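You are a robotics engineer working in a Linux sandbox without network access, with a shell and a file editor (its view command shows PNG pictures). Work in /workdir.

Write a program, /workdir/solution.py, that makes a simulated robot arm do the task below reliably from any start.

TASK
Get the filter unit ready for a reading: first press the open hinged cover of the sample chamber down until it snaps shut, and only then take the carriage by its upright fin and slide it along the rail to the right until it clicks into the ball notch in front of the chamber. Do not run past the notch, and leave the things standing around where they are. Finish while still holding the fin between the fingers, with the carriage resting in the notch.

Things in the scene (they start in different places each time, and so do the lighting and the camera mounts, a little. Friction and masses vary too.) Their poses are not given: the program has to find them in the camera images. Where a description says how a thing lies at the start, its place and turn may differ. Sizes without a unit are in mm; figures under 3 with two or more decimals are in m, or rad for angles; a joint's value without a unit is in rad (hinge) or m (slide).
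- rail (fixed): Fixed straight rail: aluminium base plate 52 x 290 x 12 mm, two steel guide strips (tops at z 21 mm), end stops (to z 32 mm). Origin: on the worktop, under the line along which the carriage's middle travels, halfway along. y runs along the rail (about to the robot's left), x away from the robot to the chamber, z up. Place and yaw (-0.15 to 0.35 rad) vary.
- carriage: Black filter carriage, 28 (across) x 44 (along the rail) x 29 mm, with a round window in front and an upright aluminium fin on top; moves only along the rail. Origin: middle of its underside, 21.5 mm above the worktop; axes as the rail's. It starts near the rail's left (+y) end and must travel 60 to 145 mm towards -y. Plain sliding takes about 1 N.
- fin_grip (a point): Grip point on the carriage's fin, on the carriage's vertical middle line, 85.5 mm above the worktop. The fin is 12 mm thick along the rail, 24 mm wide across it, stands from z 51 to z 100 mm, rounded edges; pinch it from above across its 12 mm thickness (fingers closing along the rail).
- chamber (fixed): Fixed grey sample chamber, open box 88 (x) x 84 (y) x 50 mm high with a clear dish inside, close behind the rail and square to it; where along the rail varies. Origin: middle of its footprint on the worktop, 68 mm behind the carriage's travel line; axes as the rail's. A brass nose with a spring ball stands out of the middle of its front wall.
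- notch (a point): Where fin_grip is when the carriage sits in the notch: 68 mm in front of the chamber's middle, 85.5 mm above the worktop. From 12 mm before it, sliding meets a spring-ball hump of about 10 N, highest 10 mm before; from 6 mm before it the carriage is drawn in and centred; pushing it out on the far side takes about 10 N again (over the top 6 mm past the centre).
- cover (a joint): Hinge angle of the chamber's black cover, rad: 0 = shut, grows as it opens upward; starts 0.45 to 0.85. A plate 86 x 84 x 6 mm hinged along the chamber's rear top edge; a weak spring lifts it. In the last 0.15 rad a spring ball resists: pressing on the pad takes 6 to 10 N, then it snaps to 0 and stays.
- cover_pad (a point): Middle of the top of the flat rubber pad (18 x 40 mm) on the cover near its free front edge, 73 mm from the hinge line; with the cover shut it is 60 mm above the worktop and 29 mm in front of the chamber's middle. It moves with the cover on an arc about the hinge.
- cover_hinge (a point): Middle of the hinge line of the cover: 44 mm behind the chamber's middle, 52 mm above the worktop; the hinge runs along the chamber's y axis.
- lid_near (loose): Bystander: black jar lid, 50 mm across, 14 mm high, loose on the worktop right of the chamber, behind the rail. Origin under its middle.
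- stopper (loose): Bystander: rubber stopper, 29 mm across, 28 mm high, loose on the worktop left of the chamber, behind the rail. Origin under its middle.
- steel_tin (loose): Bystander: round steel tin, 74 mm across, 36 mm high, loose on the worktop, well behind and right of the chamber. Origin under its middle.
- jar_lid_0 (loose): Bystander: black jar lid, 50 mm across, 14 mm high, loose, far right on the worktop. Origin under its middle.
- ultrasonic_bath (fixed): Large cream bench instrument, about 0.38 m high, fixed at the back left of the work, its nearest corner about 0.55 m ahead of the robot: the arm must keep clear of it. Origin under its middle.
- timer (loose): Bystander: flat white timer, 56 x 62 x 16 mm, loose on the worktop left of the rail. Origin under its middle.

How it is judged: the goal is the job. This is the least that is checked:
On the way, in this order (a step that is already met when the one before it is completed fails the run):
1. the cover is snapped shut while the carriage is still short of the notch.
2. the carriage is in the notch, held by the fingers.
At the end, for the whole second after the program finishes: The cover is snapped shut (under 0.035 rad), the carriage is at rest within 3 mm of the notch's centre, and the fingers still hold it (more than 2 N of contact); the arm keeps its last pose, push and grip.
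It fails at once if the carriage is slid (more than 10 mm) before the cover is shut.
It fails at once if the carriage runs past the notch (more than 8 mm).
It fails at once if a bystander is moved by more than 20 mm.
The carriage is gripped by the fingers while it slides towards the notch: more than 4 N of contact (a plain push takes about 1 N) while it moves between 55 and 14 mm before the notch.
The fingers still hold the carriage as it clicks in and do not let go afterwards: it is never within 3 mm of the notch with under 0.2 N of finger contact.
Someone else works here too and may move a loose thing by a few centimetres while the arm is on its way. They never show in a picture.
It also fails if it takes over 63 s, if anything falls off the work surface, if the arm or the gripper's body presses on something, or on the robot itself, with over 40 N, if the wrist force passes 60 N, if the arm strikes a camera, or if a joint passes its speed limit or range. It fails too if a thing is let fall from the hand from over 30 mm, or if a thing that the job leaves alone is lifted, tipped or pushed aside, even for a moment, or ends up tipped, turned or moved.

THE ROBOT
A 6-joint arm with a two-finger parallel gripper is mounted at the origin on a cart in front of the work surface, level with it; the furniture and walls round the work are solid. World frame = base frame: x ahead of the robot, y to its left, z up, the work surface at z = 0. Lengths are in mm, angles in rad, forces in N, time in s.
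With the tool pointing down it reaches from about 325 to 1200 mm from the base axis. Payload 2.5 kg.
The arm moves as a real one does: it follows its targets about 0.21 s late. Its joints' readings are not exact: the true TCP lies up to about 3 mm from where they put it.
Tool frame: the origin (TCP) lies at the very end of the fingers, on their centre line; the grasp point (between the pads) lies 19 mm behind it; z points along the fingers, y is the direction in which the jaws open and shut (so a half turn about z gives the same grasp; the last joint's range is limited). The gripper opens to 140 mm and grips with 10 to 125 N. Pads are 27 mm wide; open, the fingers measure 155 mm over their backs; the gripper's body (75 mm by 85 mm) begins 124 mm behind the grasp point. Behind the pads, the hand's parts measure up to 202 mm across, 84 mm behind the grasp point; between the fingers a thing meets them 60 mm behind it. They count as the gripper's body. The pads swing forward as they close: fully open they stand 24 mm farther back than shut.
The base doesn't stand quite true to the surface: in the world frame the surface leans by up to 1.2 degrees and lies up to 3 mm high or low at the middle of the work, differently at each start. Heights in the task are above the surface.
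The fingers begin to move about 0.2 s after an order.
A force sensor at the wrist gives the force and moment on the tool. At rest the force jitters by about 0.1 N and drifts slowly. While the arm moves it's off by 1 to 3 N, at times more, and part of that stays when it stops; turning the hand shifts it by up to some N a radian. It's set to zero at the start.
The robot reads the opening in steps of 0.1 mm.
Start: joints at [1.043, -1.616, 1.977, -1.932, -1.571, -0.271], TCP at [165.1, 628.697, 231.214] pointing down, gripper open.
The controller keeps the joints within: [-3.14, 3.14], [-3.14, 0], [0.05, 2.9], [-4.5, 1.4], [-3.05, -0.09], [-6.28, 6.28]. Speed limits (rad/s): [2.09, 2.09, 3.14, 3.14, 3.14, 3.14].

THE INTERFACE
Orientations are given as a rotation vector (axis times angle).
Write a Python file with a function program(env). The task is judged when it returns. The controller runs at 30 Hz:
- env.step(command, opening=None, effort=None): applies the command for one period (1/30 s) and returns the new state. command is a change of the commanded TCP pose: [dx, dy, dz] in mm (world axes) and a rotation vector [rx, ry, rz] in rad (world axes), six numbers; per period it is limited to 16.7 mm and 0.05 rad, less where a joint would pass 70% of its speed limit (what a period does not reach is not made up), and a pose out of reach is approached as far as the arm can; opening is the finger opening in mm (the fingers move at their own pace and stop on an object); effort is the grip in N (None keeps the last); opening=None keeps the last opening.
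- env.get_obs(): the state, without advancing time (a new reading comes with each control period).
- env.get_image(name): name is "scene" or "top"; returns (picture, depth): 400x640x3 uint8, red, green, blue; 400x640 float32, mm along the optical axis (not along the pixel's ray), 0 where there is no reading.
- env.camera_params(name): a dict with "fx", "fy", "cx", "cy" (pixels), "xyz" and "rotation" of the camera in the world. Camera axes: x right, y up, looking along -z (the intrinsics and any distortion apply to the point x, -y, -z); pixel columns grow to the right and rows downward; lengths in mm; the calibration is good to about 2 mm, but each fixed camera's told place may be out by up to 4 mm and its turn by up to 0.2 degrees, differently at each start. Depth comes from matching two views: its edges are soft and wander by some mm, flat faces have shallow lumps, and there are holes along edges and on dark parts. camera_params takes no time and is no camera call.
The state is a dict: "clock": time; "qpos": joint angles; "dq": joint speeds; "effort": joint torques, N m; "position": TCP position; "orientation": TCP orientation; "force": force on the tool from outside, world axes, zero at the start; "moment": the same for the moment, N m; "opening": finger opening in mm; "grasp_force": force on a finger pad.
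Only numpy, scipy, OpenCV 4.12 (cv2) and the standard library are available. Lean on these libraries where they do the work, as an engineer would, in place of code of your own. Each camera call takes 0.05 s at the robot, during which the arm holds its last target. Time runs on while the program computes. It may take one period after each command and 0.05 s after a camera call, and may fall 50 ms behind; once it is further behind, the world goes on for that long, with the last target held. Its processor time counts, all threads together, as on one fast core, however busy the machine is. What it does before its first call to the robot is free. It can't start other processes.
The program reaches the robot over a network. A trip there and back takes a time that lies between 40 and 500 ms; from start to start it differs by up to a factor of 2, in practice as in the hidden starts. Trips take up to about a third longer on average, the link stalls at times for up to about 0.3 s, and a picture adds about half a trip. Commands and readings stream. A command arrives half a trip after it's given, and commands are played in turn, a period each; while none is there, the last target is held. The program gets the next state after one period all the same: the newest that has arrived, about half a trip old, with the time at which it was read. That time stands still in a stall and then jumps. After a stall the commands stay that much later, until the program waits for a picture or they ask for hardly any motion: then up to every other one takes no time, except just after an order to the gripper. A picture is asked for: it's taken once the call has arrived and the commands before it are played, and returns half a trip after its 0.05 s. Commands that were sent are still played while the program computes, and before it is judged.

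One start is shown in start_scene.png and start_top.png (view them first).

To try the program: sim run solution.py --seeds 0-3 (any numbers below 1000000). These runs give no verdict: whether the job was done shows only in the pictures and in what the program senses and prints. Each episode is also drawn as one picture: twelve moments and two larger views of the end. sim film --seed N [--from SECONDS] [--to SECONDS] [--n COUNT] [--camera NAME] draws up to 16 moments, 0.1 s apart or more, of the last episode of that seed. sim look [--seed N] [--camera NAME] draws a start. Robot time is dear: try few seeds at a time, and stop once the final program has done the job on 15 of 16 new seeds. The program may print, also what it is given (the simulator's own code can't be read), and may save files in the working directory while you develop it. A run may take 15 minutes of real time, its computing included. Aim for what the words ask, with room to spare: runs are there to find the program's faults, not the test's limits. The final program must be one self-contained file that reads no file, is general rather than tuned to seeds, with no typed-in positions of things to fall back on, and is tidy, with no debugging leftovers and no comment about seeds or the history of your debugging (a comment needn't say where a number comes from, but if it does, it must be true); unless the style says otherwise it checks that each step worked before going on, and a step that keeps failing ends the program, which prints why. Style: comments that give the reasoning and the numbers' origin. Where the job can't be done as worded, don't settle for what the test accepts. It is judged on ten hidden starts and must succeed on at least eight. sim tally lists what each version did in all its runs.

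View /workdir/start_scene.png

View /workdir/start_top.png

```bash
cd /workdir; ls -la; sim --help; sim run --help; sim look --help; sim film --help; python3 -c "import matplotlib; print(matplotlib.__version__)"; nproc
```

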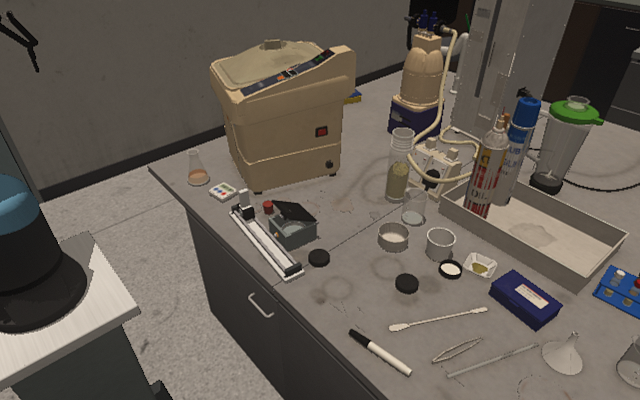

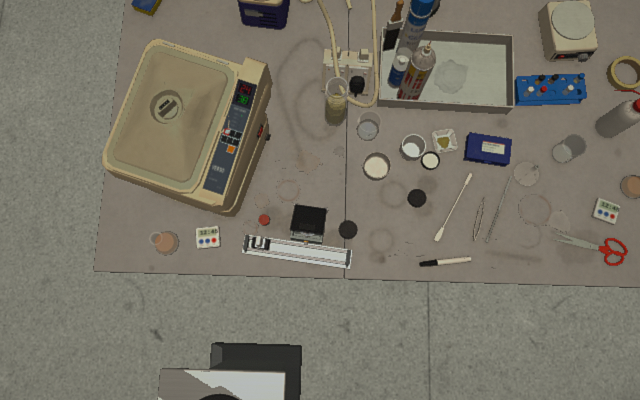

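```text
total 716
drwxr-xr-x  3 agent agent   4096 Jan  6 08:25 .
drwxr-xr-x 23 root  root    4096 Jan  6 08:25 ..
drwxr-xr-x  2 agent agent   4096 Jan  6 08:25 pics
-rw-r--r--  1 agent agent 366407 Jan  1  1970 start_scene.png
-rw-r--r--  1 agent agent 349999 Jan  1  1970 start_top.png
usage: sim [-h] {run,look,film,tally} ...

positional arguments:
  {run,look,film,tally}

options:
  -h, --help            show this help message and exit
usage: sim run [-h] [--seeds SEEDS] [--film] program

positional arguments:
  program

options:
  -h, --help     show this help message and exit
  --seeds SEEDS
  --film
usage: sim look [-h] [--seed SEED] [--camera CAMERA]

options:
  -h, --help       show this help message and exit
  --seed SEED
  --camera CAMERA
usage: sim film [-h] [--seed SEED] [--from START] [--to STOP] [--n N]
                [--camera CAMERA]

options:
  -h, --help       show this help message and exit
  --seed SEED
  --from START
  --to STOP
  --n N
  --camera CAMERA
4
Traceback (most recent call last):
  File "<string>", line 1, in <module>
    import matplotlib; print(matplotlib.__version__)
    ^^^^^^^^^^^^^^^^^
ModuleNotFoundError: No module named 'matplotlib'
```

```bash
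cd /workdir; mkdir -p data; cat > cap.py <<'E'
import numpy as np, pickle, glob
def program(env):
    d={'obs':env.get_obs()}
    for n in ('top','scene'):
        d[n+'_p']=env.camera_params(n)
        d[n]=[]
        for i in range(4):
            d[n].append(env.get_image(n)); print(n, env.get_obs()['clock'])
    print(d['obs'],d['top_p'],d['scene_p'])
    k=int(abs(d['top_p']['xyz'][0])*1000)
    pickle.dump(d,open(f'/workdir/data/c{k}.pkl','wb')); print(k)
E
time sim run cap.py --seeds 0-5; ls data pics
```

```text
seed 0: ran (2.55 s)
  peaks (forces smoothed over 0.04 s; joint_speed as a share of its limit): {'wrist_N': 0.03, 'joint_speed': 0.0}
  printed:
    top 0.1167
    top 0.2667
    top 0.4583
    top 0.6083
    scene 0.7167
    scene 0.9
    scene 1.0583
    scene 1.225
    {'clock': 0.0, 'qpos': array([ 1.04299363, -1.61630326,  1.97741197, -1.93189767, -1.57079964,
           -0.27101637]), 'dq': array([ 0.00051898, -0.000284  , -0.0008676 , -0.00055872, -0.00108198,
            0.00020803]), 'effort': array([ 8.60358087e-02, -4.11999493e+01, -4.45164824e+01, -4.27368456e+00,
           -1.85029417e-02,  1.23618368e-02]), 'position': array([165.09950893, 628.6895851 , 231.20754594]), 'orientation': array([ 2.48758688e+00,  1.91871810e+00, -8.76284499e-06]), 'force': array([0., 0., 0.]), 'moment': array([-4.69935109e-05, -6.61213712e-04,  3.99975051e-04]), 'grasp_force': 0.0, 'opening': 140.046} {'fx': 525.1787054191724, 'fy': 525.1787054191724, 'cx': 316.5957476822127, 'cy': 197.36409153896932, 'xyz': array([ 312.82521554, -238.45509006, 1381.17513415]), 'rotation': array([ 0.1693428 , -0.15434737, -1.56881171])} {'fx': 420.33362366039984, 'fy': 420.33362366039984, 'cx': 317.7961506543717, 'cy': 200.13234466840214, 'xyz': array([  64.60192632, -839.20821139,  677.2725927 ]), 'rotation': array([ 0.88676013, -0.3028447 , -0.6879699 ])}
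    312825
seed 1: ran (2.48 s)
  peaks (forces smoothed over 0.04 s; joint_speed as a share of its limit): {'wrist_N': 0.05, 'joint_speed': 0.0}
  printed:
    top 0.1083
    top 0.2583
    top 0.4083
    top 0.55
    scene 0.7083
    scene 0.85
    scene 0.9833
    scene 1.1417
    {'clock': 0.0, 'qpos': array([ 1.04300127, -1.6162963 ,  1.97740121, -1.93190537, -1.57079746,
           -0.27099622]), 'dq': array([-0.00017627,  0.00017523, -0.00066488, -0.00016883,  0.00104025,
            0.00080402]), 'effort': array([-8.60459072e-01, -3.97381749e+01, -4.48264807e+01, -4.31288946e+00,
           -2.85256340e-03,  2.87405905e-02]), 'position': array([165.09864586, 628.699165  , 231.21114488]), 'orientation': array([-2.48760311e+00, -1.91870582e+00, -6.67769313e-06]), 'force': array([0., 0., 0.]), 'moment': array([0.00766384, 0.00510893, 0.00288782]), 'grasp_force': 0.0, 'opening': 140.046} {'fx': 525.1787054191724, 'fy': 525.1787054191724, 'cx': 316.5957476822127, 'cy': 197.36409153896932, 'xyz': array([ 337.40709346, -233.01814812, 1379.33175078]), 'rotation': array([ 0.12406529, -0.1360765 , -1.58532561])} {'fx': 420.33362366039984, 'fy': 420.33362366039984, 'cx': 317.7961506543717, 'cy': 200.13234466840214, 'xyz': array([  91.09990446, -813.07735067,  694.16806571]), 'rotation': array([ 0.86704084, -0.31276715, -0.67846178])}
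    337407
seed 2: ran (2.81 s)
  peaks (forces smoothed over 0.04 s; joint_speed as a share of its limit): {'wrist_N': 0.04, 'joint_speed': 0.0}
  printed:
    top 0.2333
    top 0.3833
    top 0.5583
    top 0.7417
    scene 0.9083
    scene 1.1
    scene 1.2833
    scene 1.45
    {'clock': 0.0, 'qpos': array([ 1.04301163, -1.61629602,  1.97740633, -1.93189848, -1.57080582,
           -0.27098991]), 'dq': array([-0.00032649, -0.00058618,  0.00036575,  0.00048966,  0.00068972,
           -0.00051127]), 'effort': array([ 3.13894865e-01, -4.16121402e+01, -4.44410720e+01, -4.26412885e+00,
           -1.08578561e-02, -2.23342148e-02]), 'position': array([165.09204026, 628.69473734, 231.20679556]), 'orientation': array([ 2.48759022e+00,  1.91870391e+00, -6.26737467e-06]), 'force': array([0., 0., 0.]), 'moment': array([-0.00011765,  0.00111339,  0.0008396 ]), 'grasp_force': 0.0, 'opening': 140.046} {'fx': 525.1787054191724, 'fy': 525.1787054191724, 'cx': 316.5957476822127, 'cy': 197.36409153896932, 'xyz': array([ 294.18423627, -260.53828418, 1400.33728729]), 'rotation': array([ 0.17552179, -0.14550094, -1.59548469])} {'fx': 420.33362366039984, 'fy': 420.33362366039984, 'cx': 317.7961506543717, 'cy': 200.13234466840214, 'xyz': array([  57.92623823, -843.06526897,  680.91927969]), 'rotation': array([ 0.87596686, -0.324289  , -0.66490127])}
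    294184
seed 3: ran (2.74 s)
  peaks (forces smoothed over 0.04 s; joint_speed as a share of its limit): {'wrist_N': 0.03, 'joint_speed': 0.0}
  printed:
    top 0.1417
    top 0.3167
    top 0.5
    top 0.6667
    scene 0.85
    scene 1.0333
    scene 1.2167
    scene 1.4
    {'clock': 0.0, 'qpos': array([ 1.0430044 , -1.61629728,  1.97739843, -1.93189915, -1.57078722,
           -0.27099999]), 'dq': array([-0.00059738,  0.00050957,  0.00070491,  0.00025297,  0.00015379,
           -0.00070622]), 'effort': array([ 1.06010521e+00, -4.17521996e+01, -4.44206690e+01, -4.22613218e+00,
            4.58726849e-02, -4.42733992e-03]), 'position': array([165.09312597, 628.70091414, 231.21283884]), 'orientation': array([-2.48758972e+00, -1.91870915e+00,  2.94862836e-06]), 'force': array([0., 0., 0.]), 'moment': array([-0.00603332,  0.00094498,  0.00459935]), 'grasp_force': 0.0, 'opening': 140.046} {'fx': 525.1787054191724, 'fy': 525.1787054191724, 'cx': 316.5957476822127, 'cy': 197.36409153896932, 'xyz': array([ 286.93111956, -249.66950954, 1389.59093872]), 'rotation': array([ 0.17265421, -0.15547079, -1.57796926])} {'fx': 420.33362366039984, 'fy': 420.33362366039984, 'cx': 317.7961506543717, 'cy': 200.13234466840214, 'xyz': array([  55.60232686, -826.27766015,  679.87521262]), 'rotation': array([ 0.88224258, -0.34524328, -0.61469546])}
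    286931
seed 4: ran (2.62 s)
  peaks (forces smoothed over 0.04 s; joint_speed as a share of its limit): {'wrist_N': 0.06, 'joint_speed': 0.0}
  printed:
    top 0.1333
    top 0.275
    top 0.4417
    top 0.6083
    scene 0.775
    scene 0.9333
    scene 1.125
    scene 1.2667
    {'clock': 0.0, 'qpos': array([ 1.04300308, -1.61629595,  1.97740417, -1.93189306, -1.57079601,
           -0.27100081]), 'dq': array([ 1.49334241e-04,  2.59982461e-04, -7.22853089e-04,  1.20065400e-04,
           -7.30844401e-04, -7.13178943e-05]), 'effort': array([-6.44767049e-01, -3.98181901e+01, -4.48488737e+01, -4.30567203e+00,
           -4.89472299e-02, -1.67972939e-02]), 'position': array([165.0939945 , 628.69447092, 231.20751617]), 'orientation': array([ 2.48759418e+00,  1.91871162e+00, -1.69032143e-05]), 'force': array([0., 0., 0.]), 'moment': array([ 0.00107026, -0.00200175,  0.0093672 ]), 'grasp_force': 0.0, 'opening': 140.046} {'fx': 525.1787054191724, 'fy': 525.1787054191724, 'cx': 316.5957476822127, 'cy': 197.36409153896932, 'xyz': array([ 332.5369452 , -231.17645031, 1378.73031674]), 'rotation': array([ 0.1513411 , -0.1605243 , -1.63698546])} {'fx': 420.33362366039984, 'fy': 420.33362366039984, 'cx': 317.7961506543717, 'cy': 200.13234466840214, 'xyz': array([  84.317491  , -808.39340589,  716.23883076]), 'rotation': array([ 0.8324399 , -0.31200527, -0.67791352])}
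    332536
seed 5: ran (2.9 s)
  peaks (forces smoothed over 0.04 s; joint_speed as a share of its limit): {'wrist_N': 0.03, 'joint_speed': 0.0}
  printed:
    top 0.1167
    top 0.4833
    top 0.65
    top 0.8333
    scene 1.0083
    scene 1.2
    scene 1.3667
    scene 1.5583
    {'clock': 0.0, 'qpos': array([ 1.04300478, -1.61630408,  1.97740206, -1.93191093, -1.57079433,
           -0.27101068]), 'dq': array([ 0.00030137,  0.0009543 , -0.00058996, -0.00046459, -0.00079676,
            0.00044452]), 'effort': array([ 1.33246381e-01, -4.17626481e+01, -4.44600996e+01, -4.23533821e+00,
           -5.88606576e-02,  1.44520587e-02]), 'position': array([165.09604024, 628.7012958 , 231.21613435]), 'orientation': array([-2.48757986e+00, -1.91872351e+00, -2.30144224e-05]), 'force': array([0., 0., 0.]), 'moment': array([-0.00901491, -0.00317064, -0.0007691 ]), 'grasp_force': 0.0, 'opening': 140.046} {'fx': 525.1787054191724, 'fy': 525.1787054191724, 'cx': 316.5957476822127, 'cy': 197.36409153896932, 'xyz': array([ 290.69149313, -259.57449035, 1401.42662804]), 'rotation': array([ 0.1808116 , -0.15431692, -1.60188928])} {'fx': 420.33362366039984, 'fy': 420.33362366039984, 'cx': 317.7961506543717, 'cy': 200.13234466840214, 'xyz': array([  70.56262971, -816.88383026,  672.65009441]), 'rotation': array([ 0.910796  , -0.33153556, -0.69716114])}
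    290691
6 run
data:
c286931.pkl
c290691.pkl
c294184.pkl
c312825.pkl
c332536.pkl
c337407.pkl

pics:

real	0m17.126s
user	0m0.023s
sys	0m0.013s
```

```bash
cd /workdir; cat > vis.py <<'E'
import numpy as np, pickle, cv2
from scipy.spatial.transform import Rotation as R
ks=[312825,337407,294184,286931,332536,290691]
def cloud(dep,p):
    v,u=np.mgrid[:400,:640]
    c=np.stack([(u-p['cx'])/p['fx']*dep,-(v-p['cy'])/p['fy']*dep,-dep],-1)
    return c@R.from_rotvec(p['rotation']).as_matrix().T+p['xyz']
def proj(P,p):
    c=(np.asarray(P,float)-p['xyz'])@R.from_rotvec(p['rotation']).as_matrix()
    return np.stack([p['cx']+p['fx']*c[...,0]/-c[...,2],p['cy']-p['fy']*c[...,1]/-c[...,2]],-1)
if __name__=='__main__':
  for n in ('top','scene'):
    rows=[]
    for k in ks:
        d=pickle.load(open(f'data/c{k}.pkl','rb')); p=d[n+'_p']
        im,dep=d[n][0]
        P=cloud(dep,p)
        u,v=proj([450,-180,30],p).astype(int)
        sl=np.s_[v-55:v+55,u-80:u+80]
        z=cv2.applyColorMap(np.clip((P[...,2]+15)*2,0,255).astype(np.uint8),cv2.COLORMAP_TURBO); z[dep==0]=0
        rows.append(cv2.resize(np.hstack([im[sl][...,::-1],z[sl]]),None,fx=5,fy=5,interpolation=cv2.INTER_NEAREST))
        print(np.nanstd(np.array([x[1][sl] for x in d[n]]),axis=0).ravel()[::700].round(1), np.abs(d[n][0][0].astype(int)-d[n][1][0]).mean())
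    cv2.imwrite(f'pics/{n}a.png',np.vstack(rows[:3]));cv2.imwrite(f'pics/{n}b.png',np.vstack(rows[3:]))
E
python3 vis.py
```

View /workdir/pics/topa.png

View /workdir/pics/scenea.png

```text
[9.000e-01 1.900e+00 5.993e+02 5.900e+00 3.500e+00 2.400e+00 1.700e+00
 4.600e+00 6.000e-01 1.700e+00 3.500e+00 4.700e+00 1.900e+00 2.500e+00
 1.000e+00 1.600e+00 3.800e+00 5.903e+02 6.104e+02 6.000e+00 3.500e+00
 5.600e+00 5.600e+00 3.400e+00 6.300e+00 5.300e+00] 0.65944140625
[2.400e+00 3.100e+00 3.300e+00 1.130e+01 1.700e+00 4.000e+00 3.800e+00
 3.800e+00 5.000e-01 2.400e+00 2.600e+00 2.100e+00 4.800e+00 1.900e+00
 1.200e+00 2.100e+00 3.300e+00 2.000e+00 5.982e+02 0.000e+00 4.600e+00
 5.800e+00 3.200e+00 9.492e+02 1.300e+00 3.100e+00] 0.6695130208333333
[1.500e+00 2.300e+00 9.000e-01 8.000e+00 6.877e+02 2.600e+00 3.500e+00
 2.100e+00 5.900e+00 3.100e+00 2.800e+00 2.600e+00 2.900e+00 3.500e+00
 4.000e+00 4.200e+00 3.000e+00 3.200e+00 8.783e+02 9.569e+02 7.800e+00
 5.700e+00 8.000e+00 4.000e+00 6.300e+00 5.500e+00] 0.6646197916666666
[  2.2   1.7 595.5   5.1   2.1   3.2   3.5   2.7   4.4   2.3   1.6   4.6
   3.    2.3   1.5   3.    3.2   1.8   0.    0.    6.   10.5   7.3   2.3
   4.8   7.6] 0.6678359375
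[  1.1   2.4   1.6   2.  594.5   7.4   4.    3.8   4.1   1.2   1.7   1.1
   1.5   1.5   2.4   2.3   1.2   2.  691.7   2.8   6.1   5.3   6.3   2.4
   5.    7. ] 0.66503125
[  2.9   2.4   3.    7.6   2.2   4.4   1.9   3.5   3.2   2.    3.    4.
 604.2   2.5   2.3   4.7   2.2   2.5   0.    0.    7.4   7.4   4.    3.2
   4.6   7.6] 0.6740677083333333
[4.600e+00 2.700e+00 2.600e+00 3.000e-01 2.500e+00 3.600e+00 1.100e+00
 1.300e+00 2.900e+00 3.200e+00 8.000e-01 2.600e+00 2.400e+00 2.900e+00
 4.617e+02 1.000e+00 6.700e+00 1.800e+00 1.300e+00 6.950e+02 1.000e+00
 5.000e-01 5.900e+00 2.100e+00 7.100e+00 3.100e+00] 0.71015625
[  2.4   2.1   1.7   1.9   1.7   1.8   1.8   0.9   6.7   0.7   1.4   4.4
 415.8 493.2   6.3   2.2  13.3   0.8   1.3 669.4   1.7   1.7   3.1   1.4
   4.8   4.6] 0.7178203125
[  1.8   1.1   1.5 511.7 566.8   2.9   4.    2.    3.9   0.9   2.1 584.2
   1.8   3.    1.2   0.7   0.6   1.8   1.8   3.9   1.7   1.5   2.9   2.1
   3.4   2.8] 0.7264166666666667
[ 1.8  0.8  3.6  3.1  0.9  0.9  1.   3.9 10.   2.3  0.6  3.8  1.1  5.1
  2.8  1.3  4.   2.1  1.8  3.3  2.   1.7  4.5  1.5  8.8  3. ] 0.7373515625
[  1.8   3.3   2.    2.7   3.8   1.8   0.6 447.2   3.3   3.7   2.6   5.
   1.8   1.    4.2   2.    9.8   1.5   1.8   2.4   1.8   1.9   4.2   2.
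   4.8   2. ] 0.7131197916666666
[1.8000e+00 1.4000e+00 3.1000e+00 1.4000e+00 5.4000e+00 8.0000e-01
 9.0000e-01 1.9000e+00 1.0389e+03 4.5930e+02 3.0000e-01 5.5120e+02
 1.5000e+00 4.1460e+02 1.3000e+00 1.7000e+00 2.2000e+00 1.2000e+00
 1.7000e+00 4.5000e+00 2.2000e+00 2.0000e+00 2.6000e+00 8.0000e-01
 4.5000e+00 1.8000e+00] 0.7124361979166667
```

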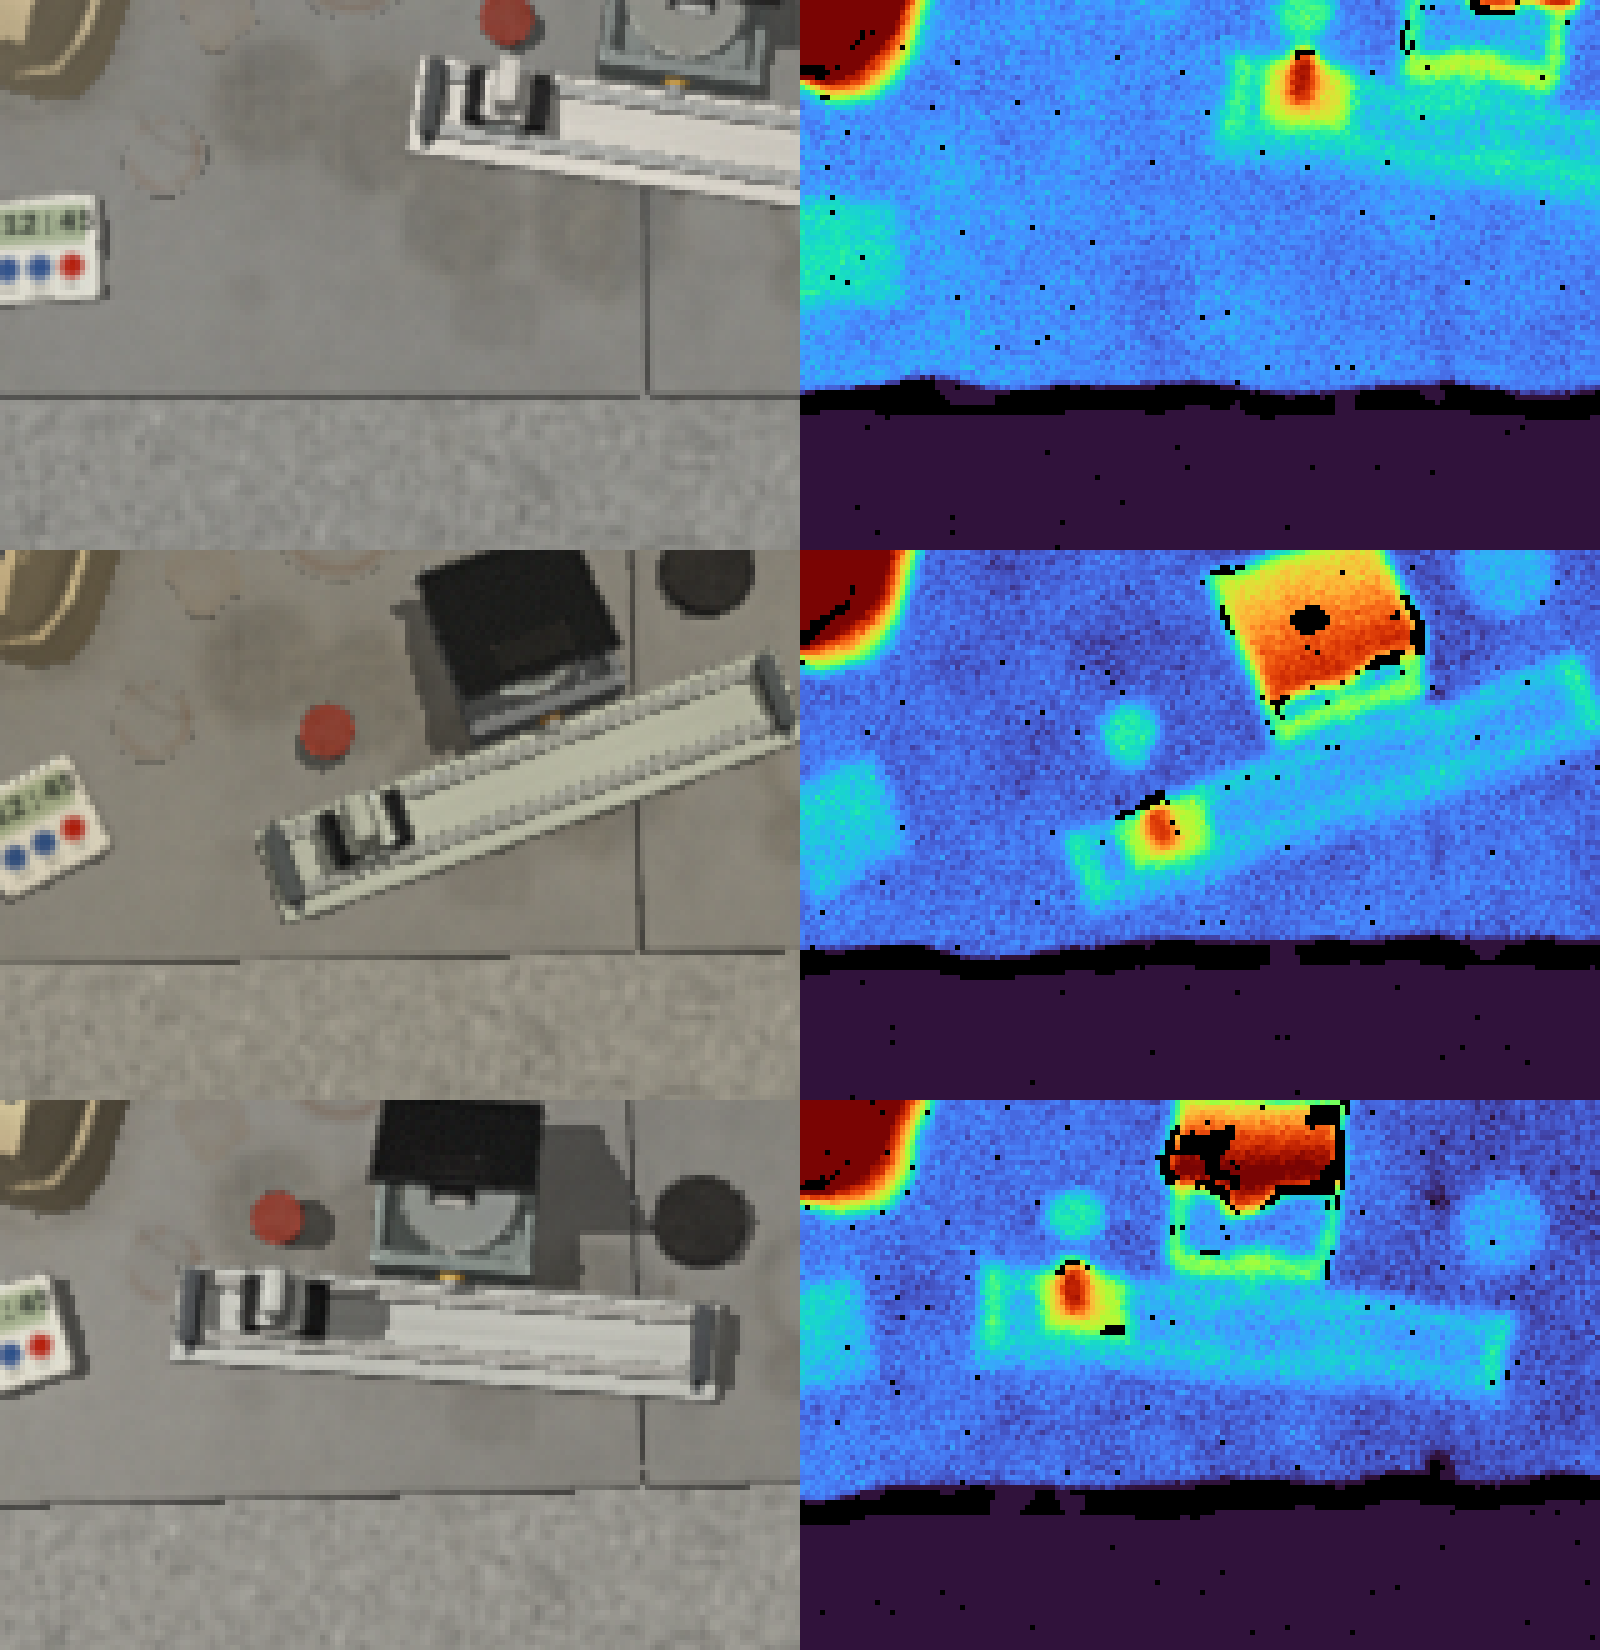

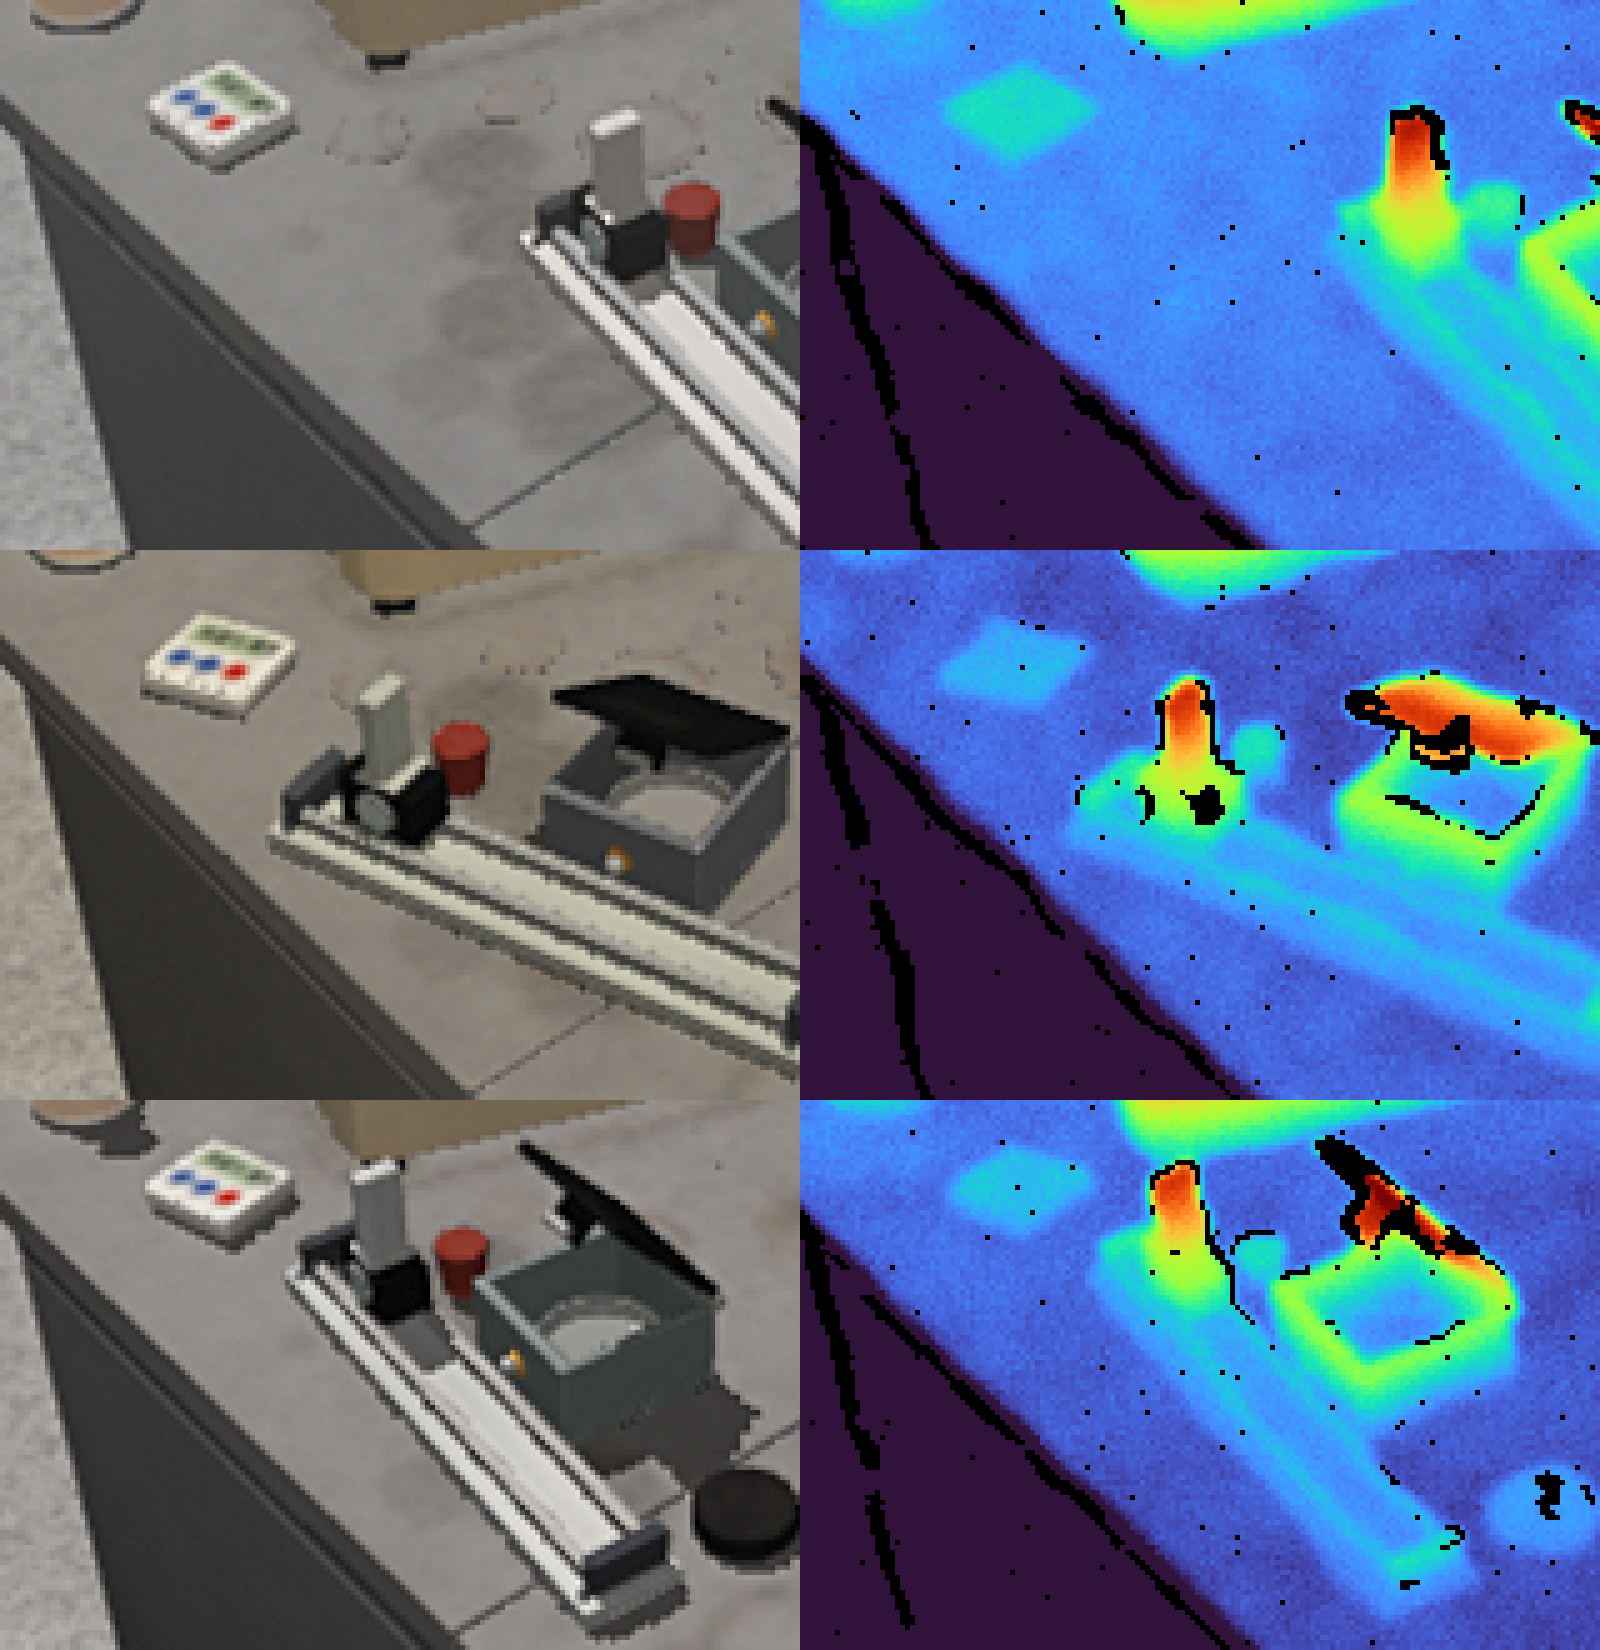

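```bash
cd /workdir; cat > vis2.py <<'E'
from vis import *
import warnings; warnings.simplefilter('ignore')
rows=[]
for k in ks:
    d=pickle.load(open(f'data/c{k}.pkl','rb')); row=[]
    for n in ('top','scene'):
        p=d[n+'_p']
        im=np.mean([x[0] for x in d[n]],0); D=np.array([x[1] for x in d[n]]); D[D==0]=np.nan; dep=np.nanmedian(D,0)
        P=cloud(dep,p)
        u,v=proj([500,-230,30],p).astype(int)
        sl=np.s_[v-55:v+55,u-85:u+85]
        z=cv2.applyColorMap(np.clip(np.nan_to_num(P[...,2]+15)*2,0,255).astype(np.uint8),cv2.COLORMAP_TURBO); z[np.isnan(dep)]=0
        im=(255*(im/255)**.7).astype(np.uint8)
        row+=[im[sl][...,::-1]]+([z[sl]] if n=='top' else [])
    rows.append(cv2.resize(np.hstack(row),None,fx=4,fy=4,interpolation=cv2.INTER_CUBIC))
cv2.imwrite(f'pics/a.png',np.vstack(rows[:3]));cv2.imwrite(f'pics/b.png',np.vstack(rows[3:]))
E
python3 vis2.py
```

View /workdir/pics/a.png

View /workdir/pics/b.png

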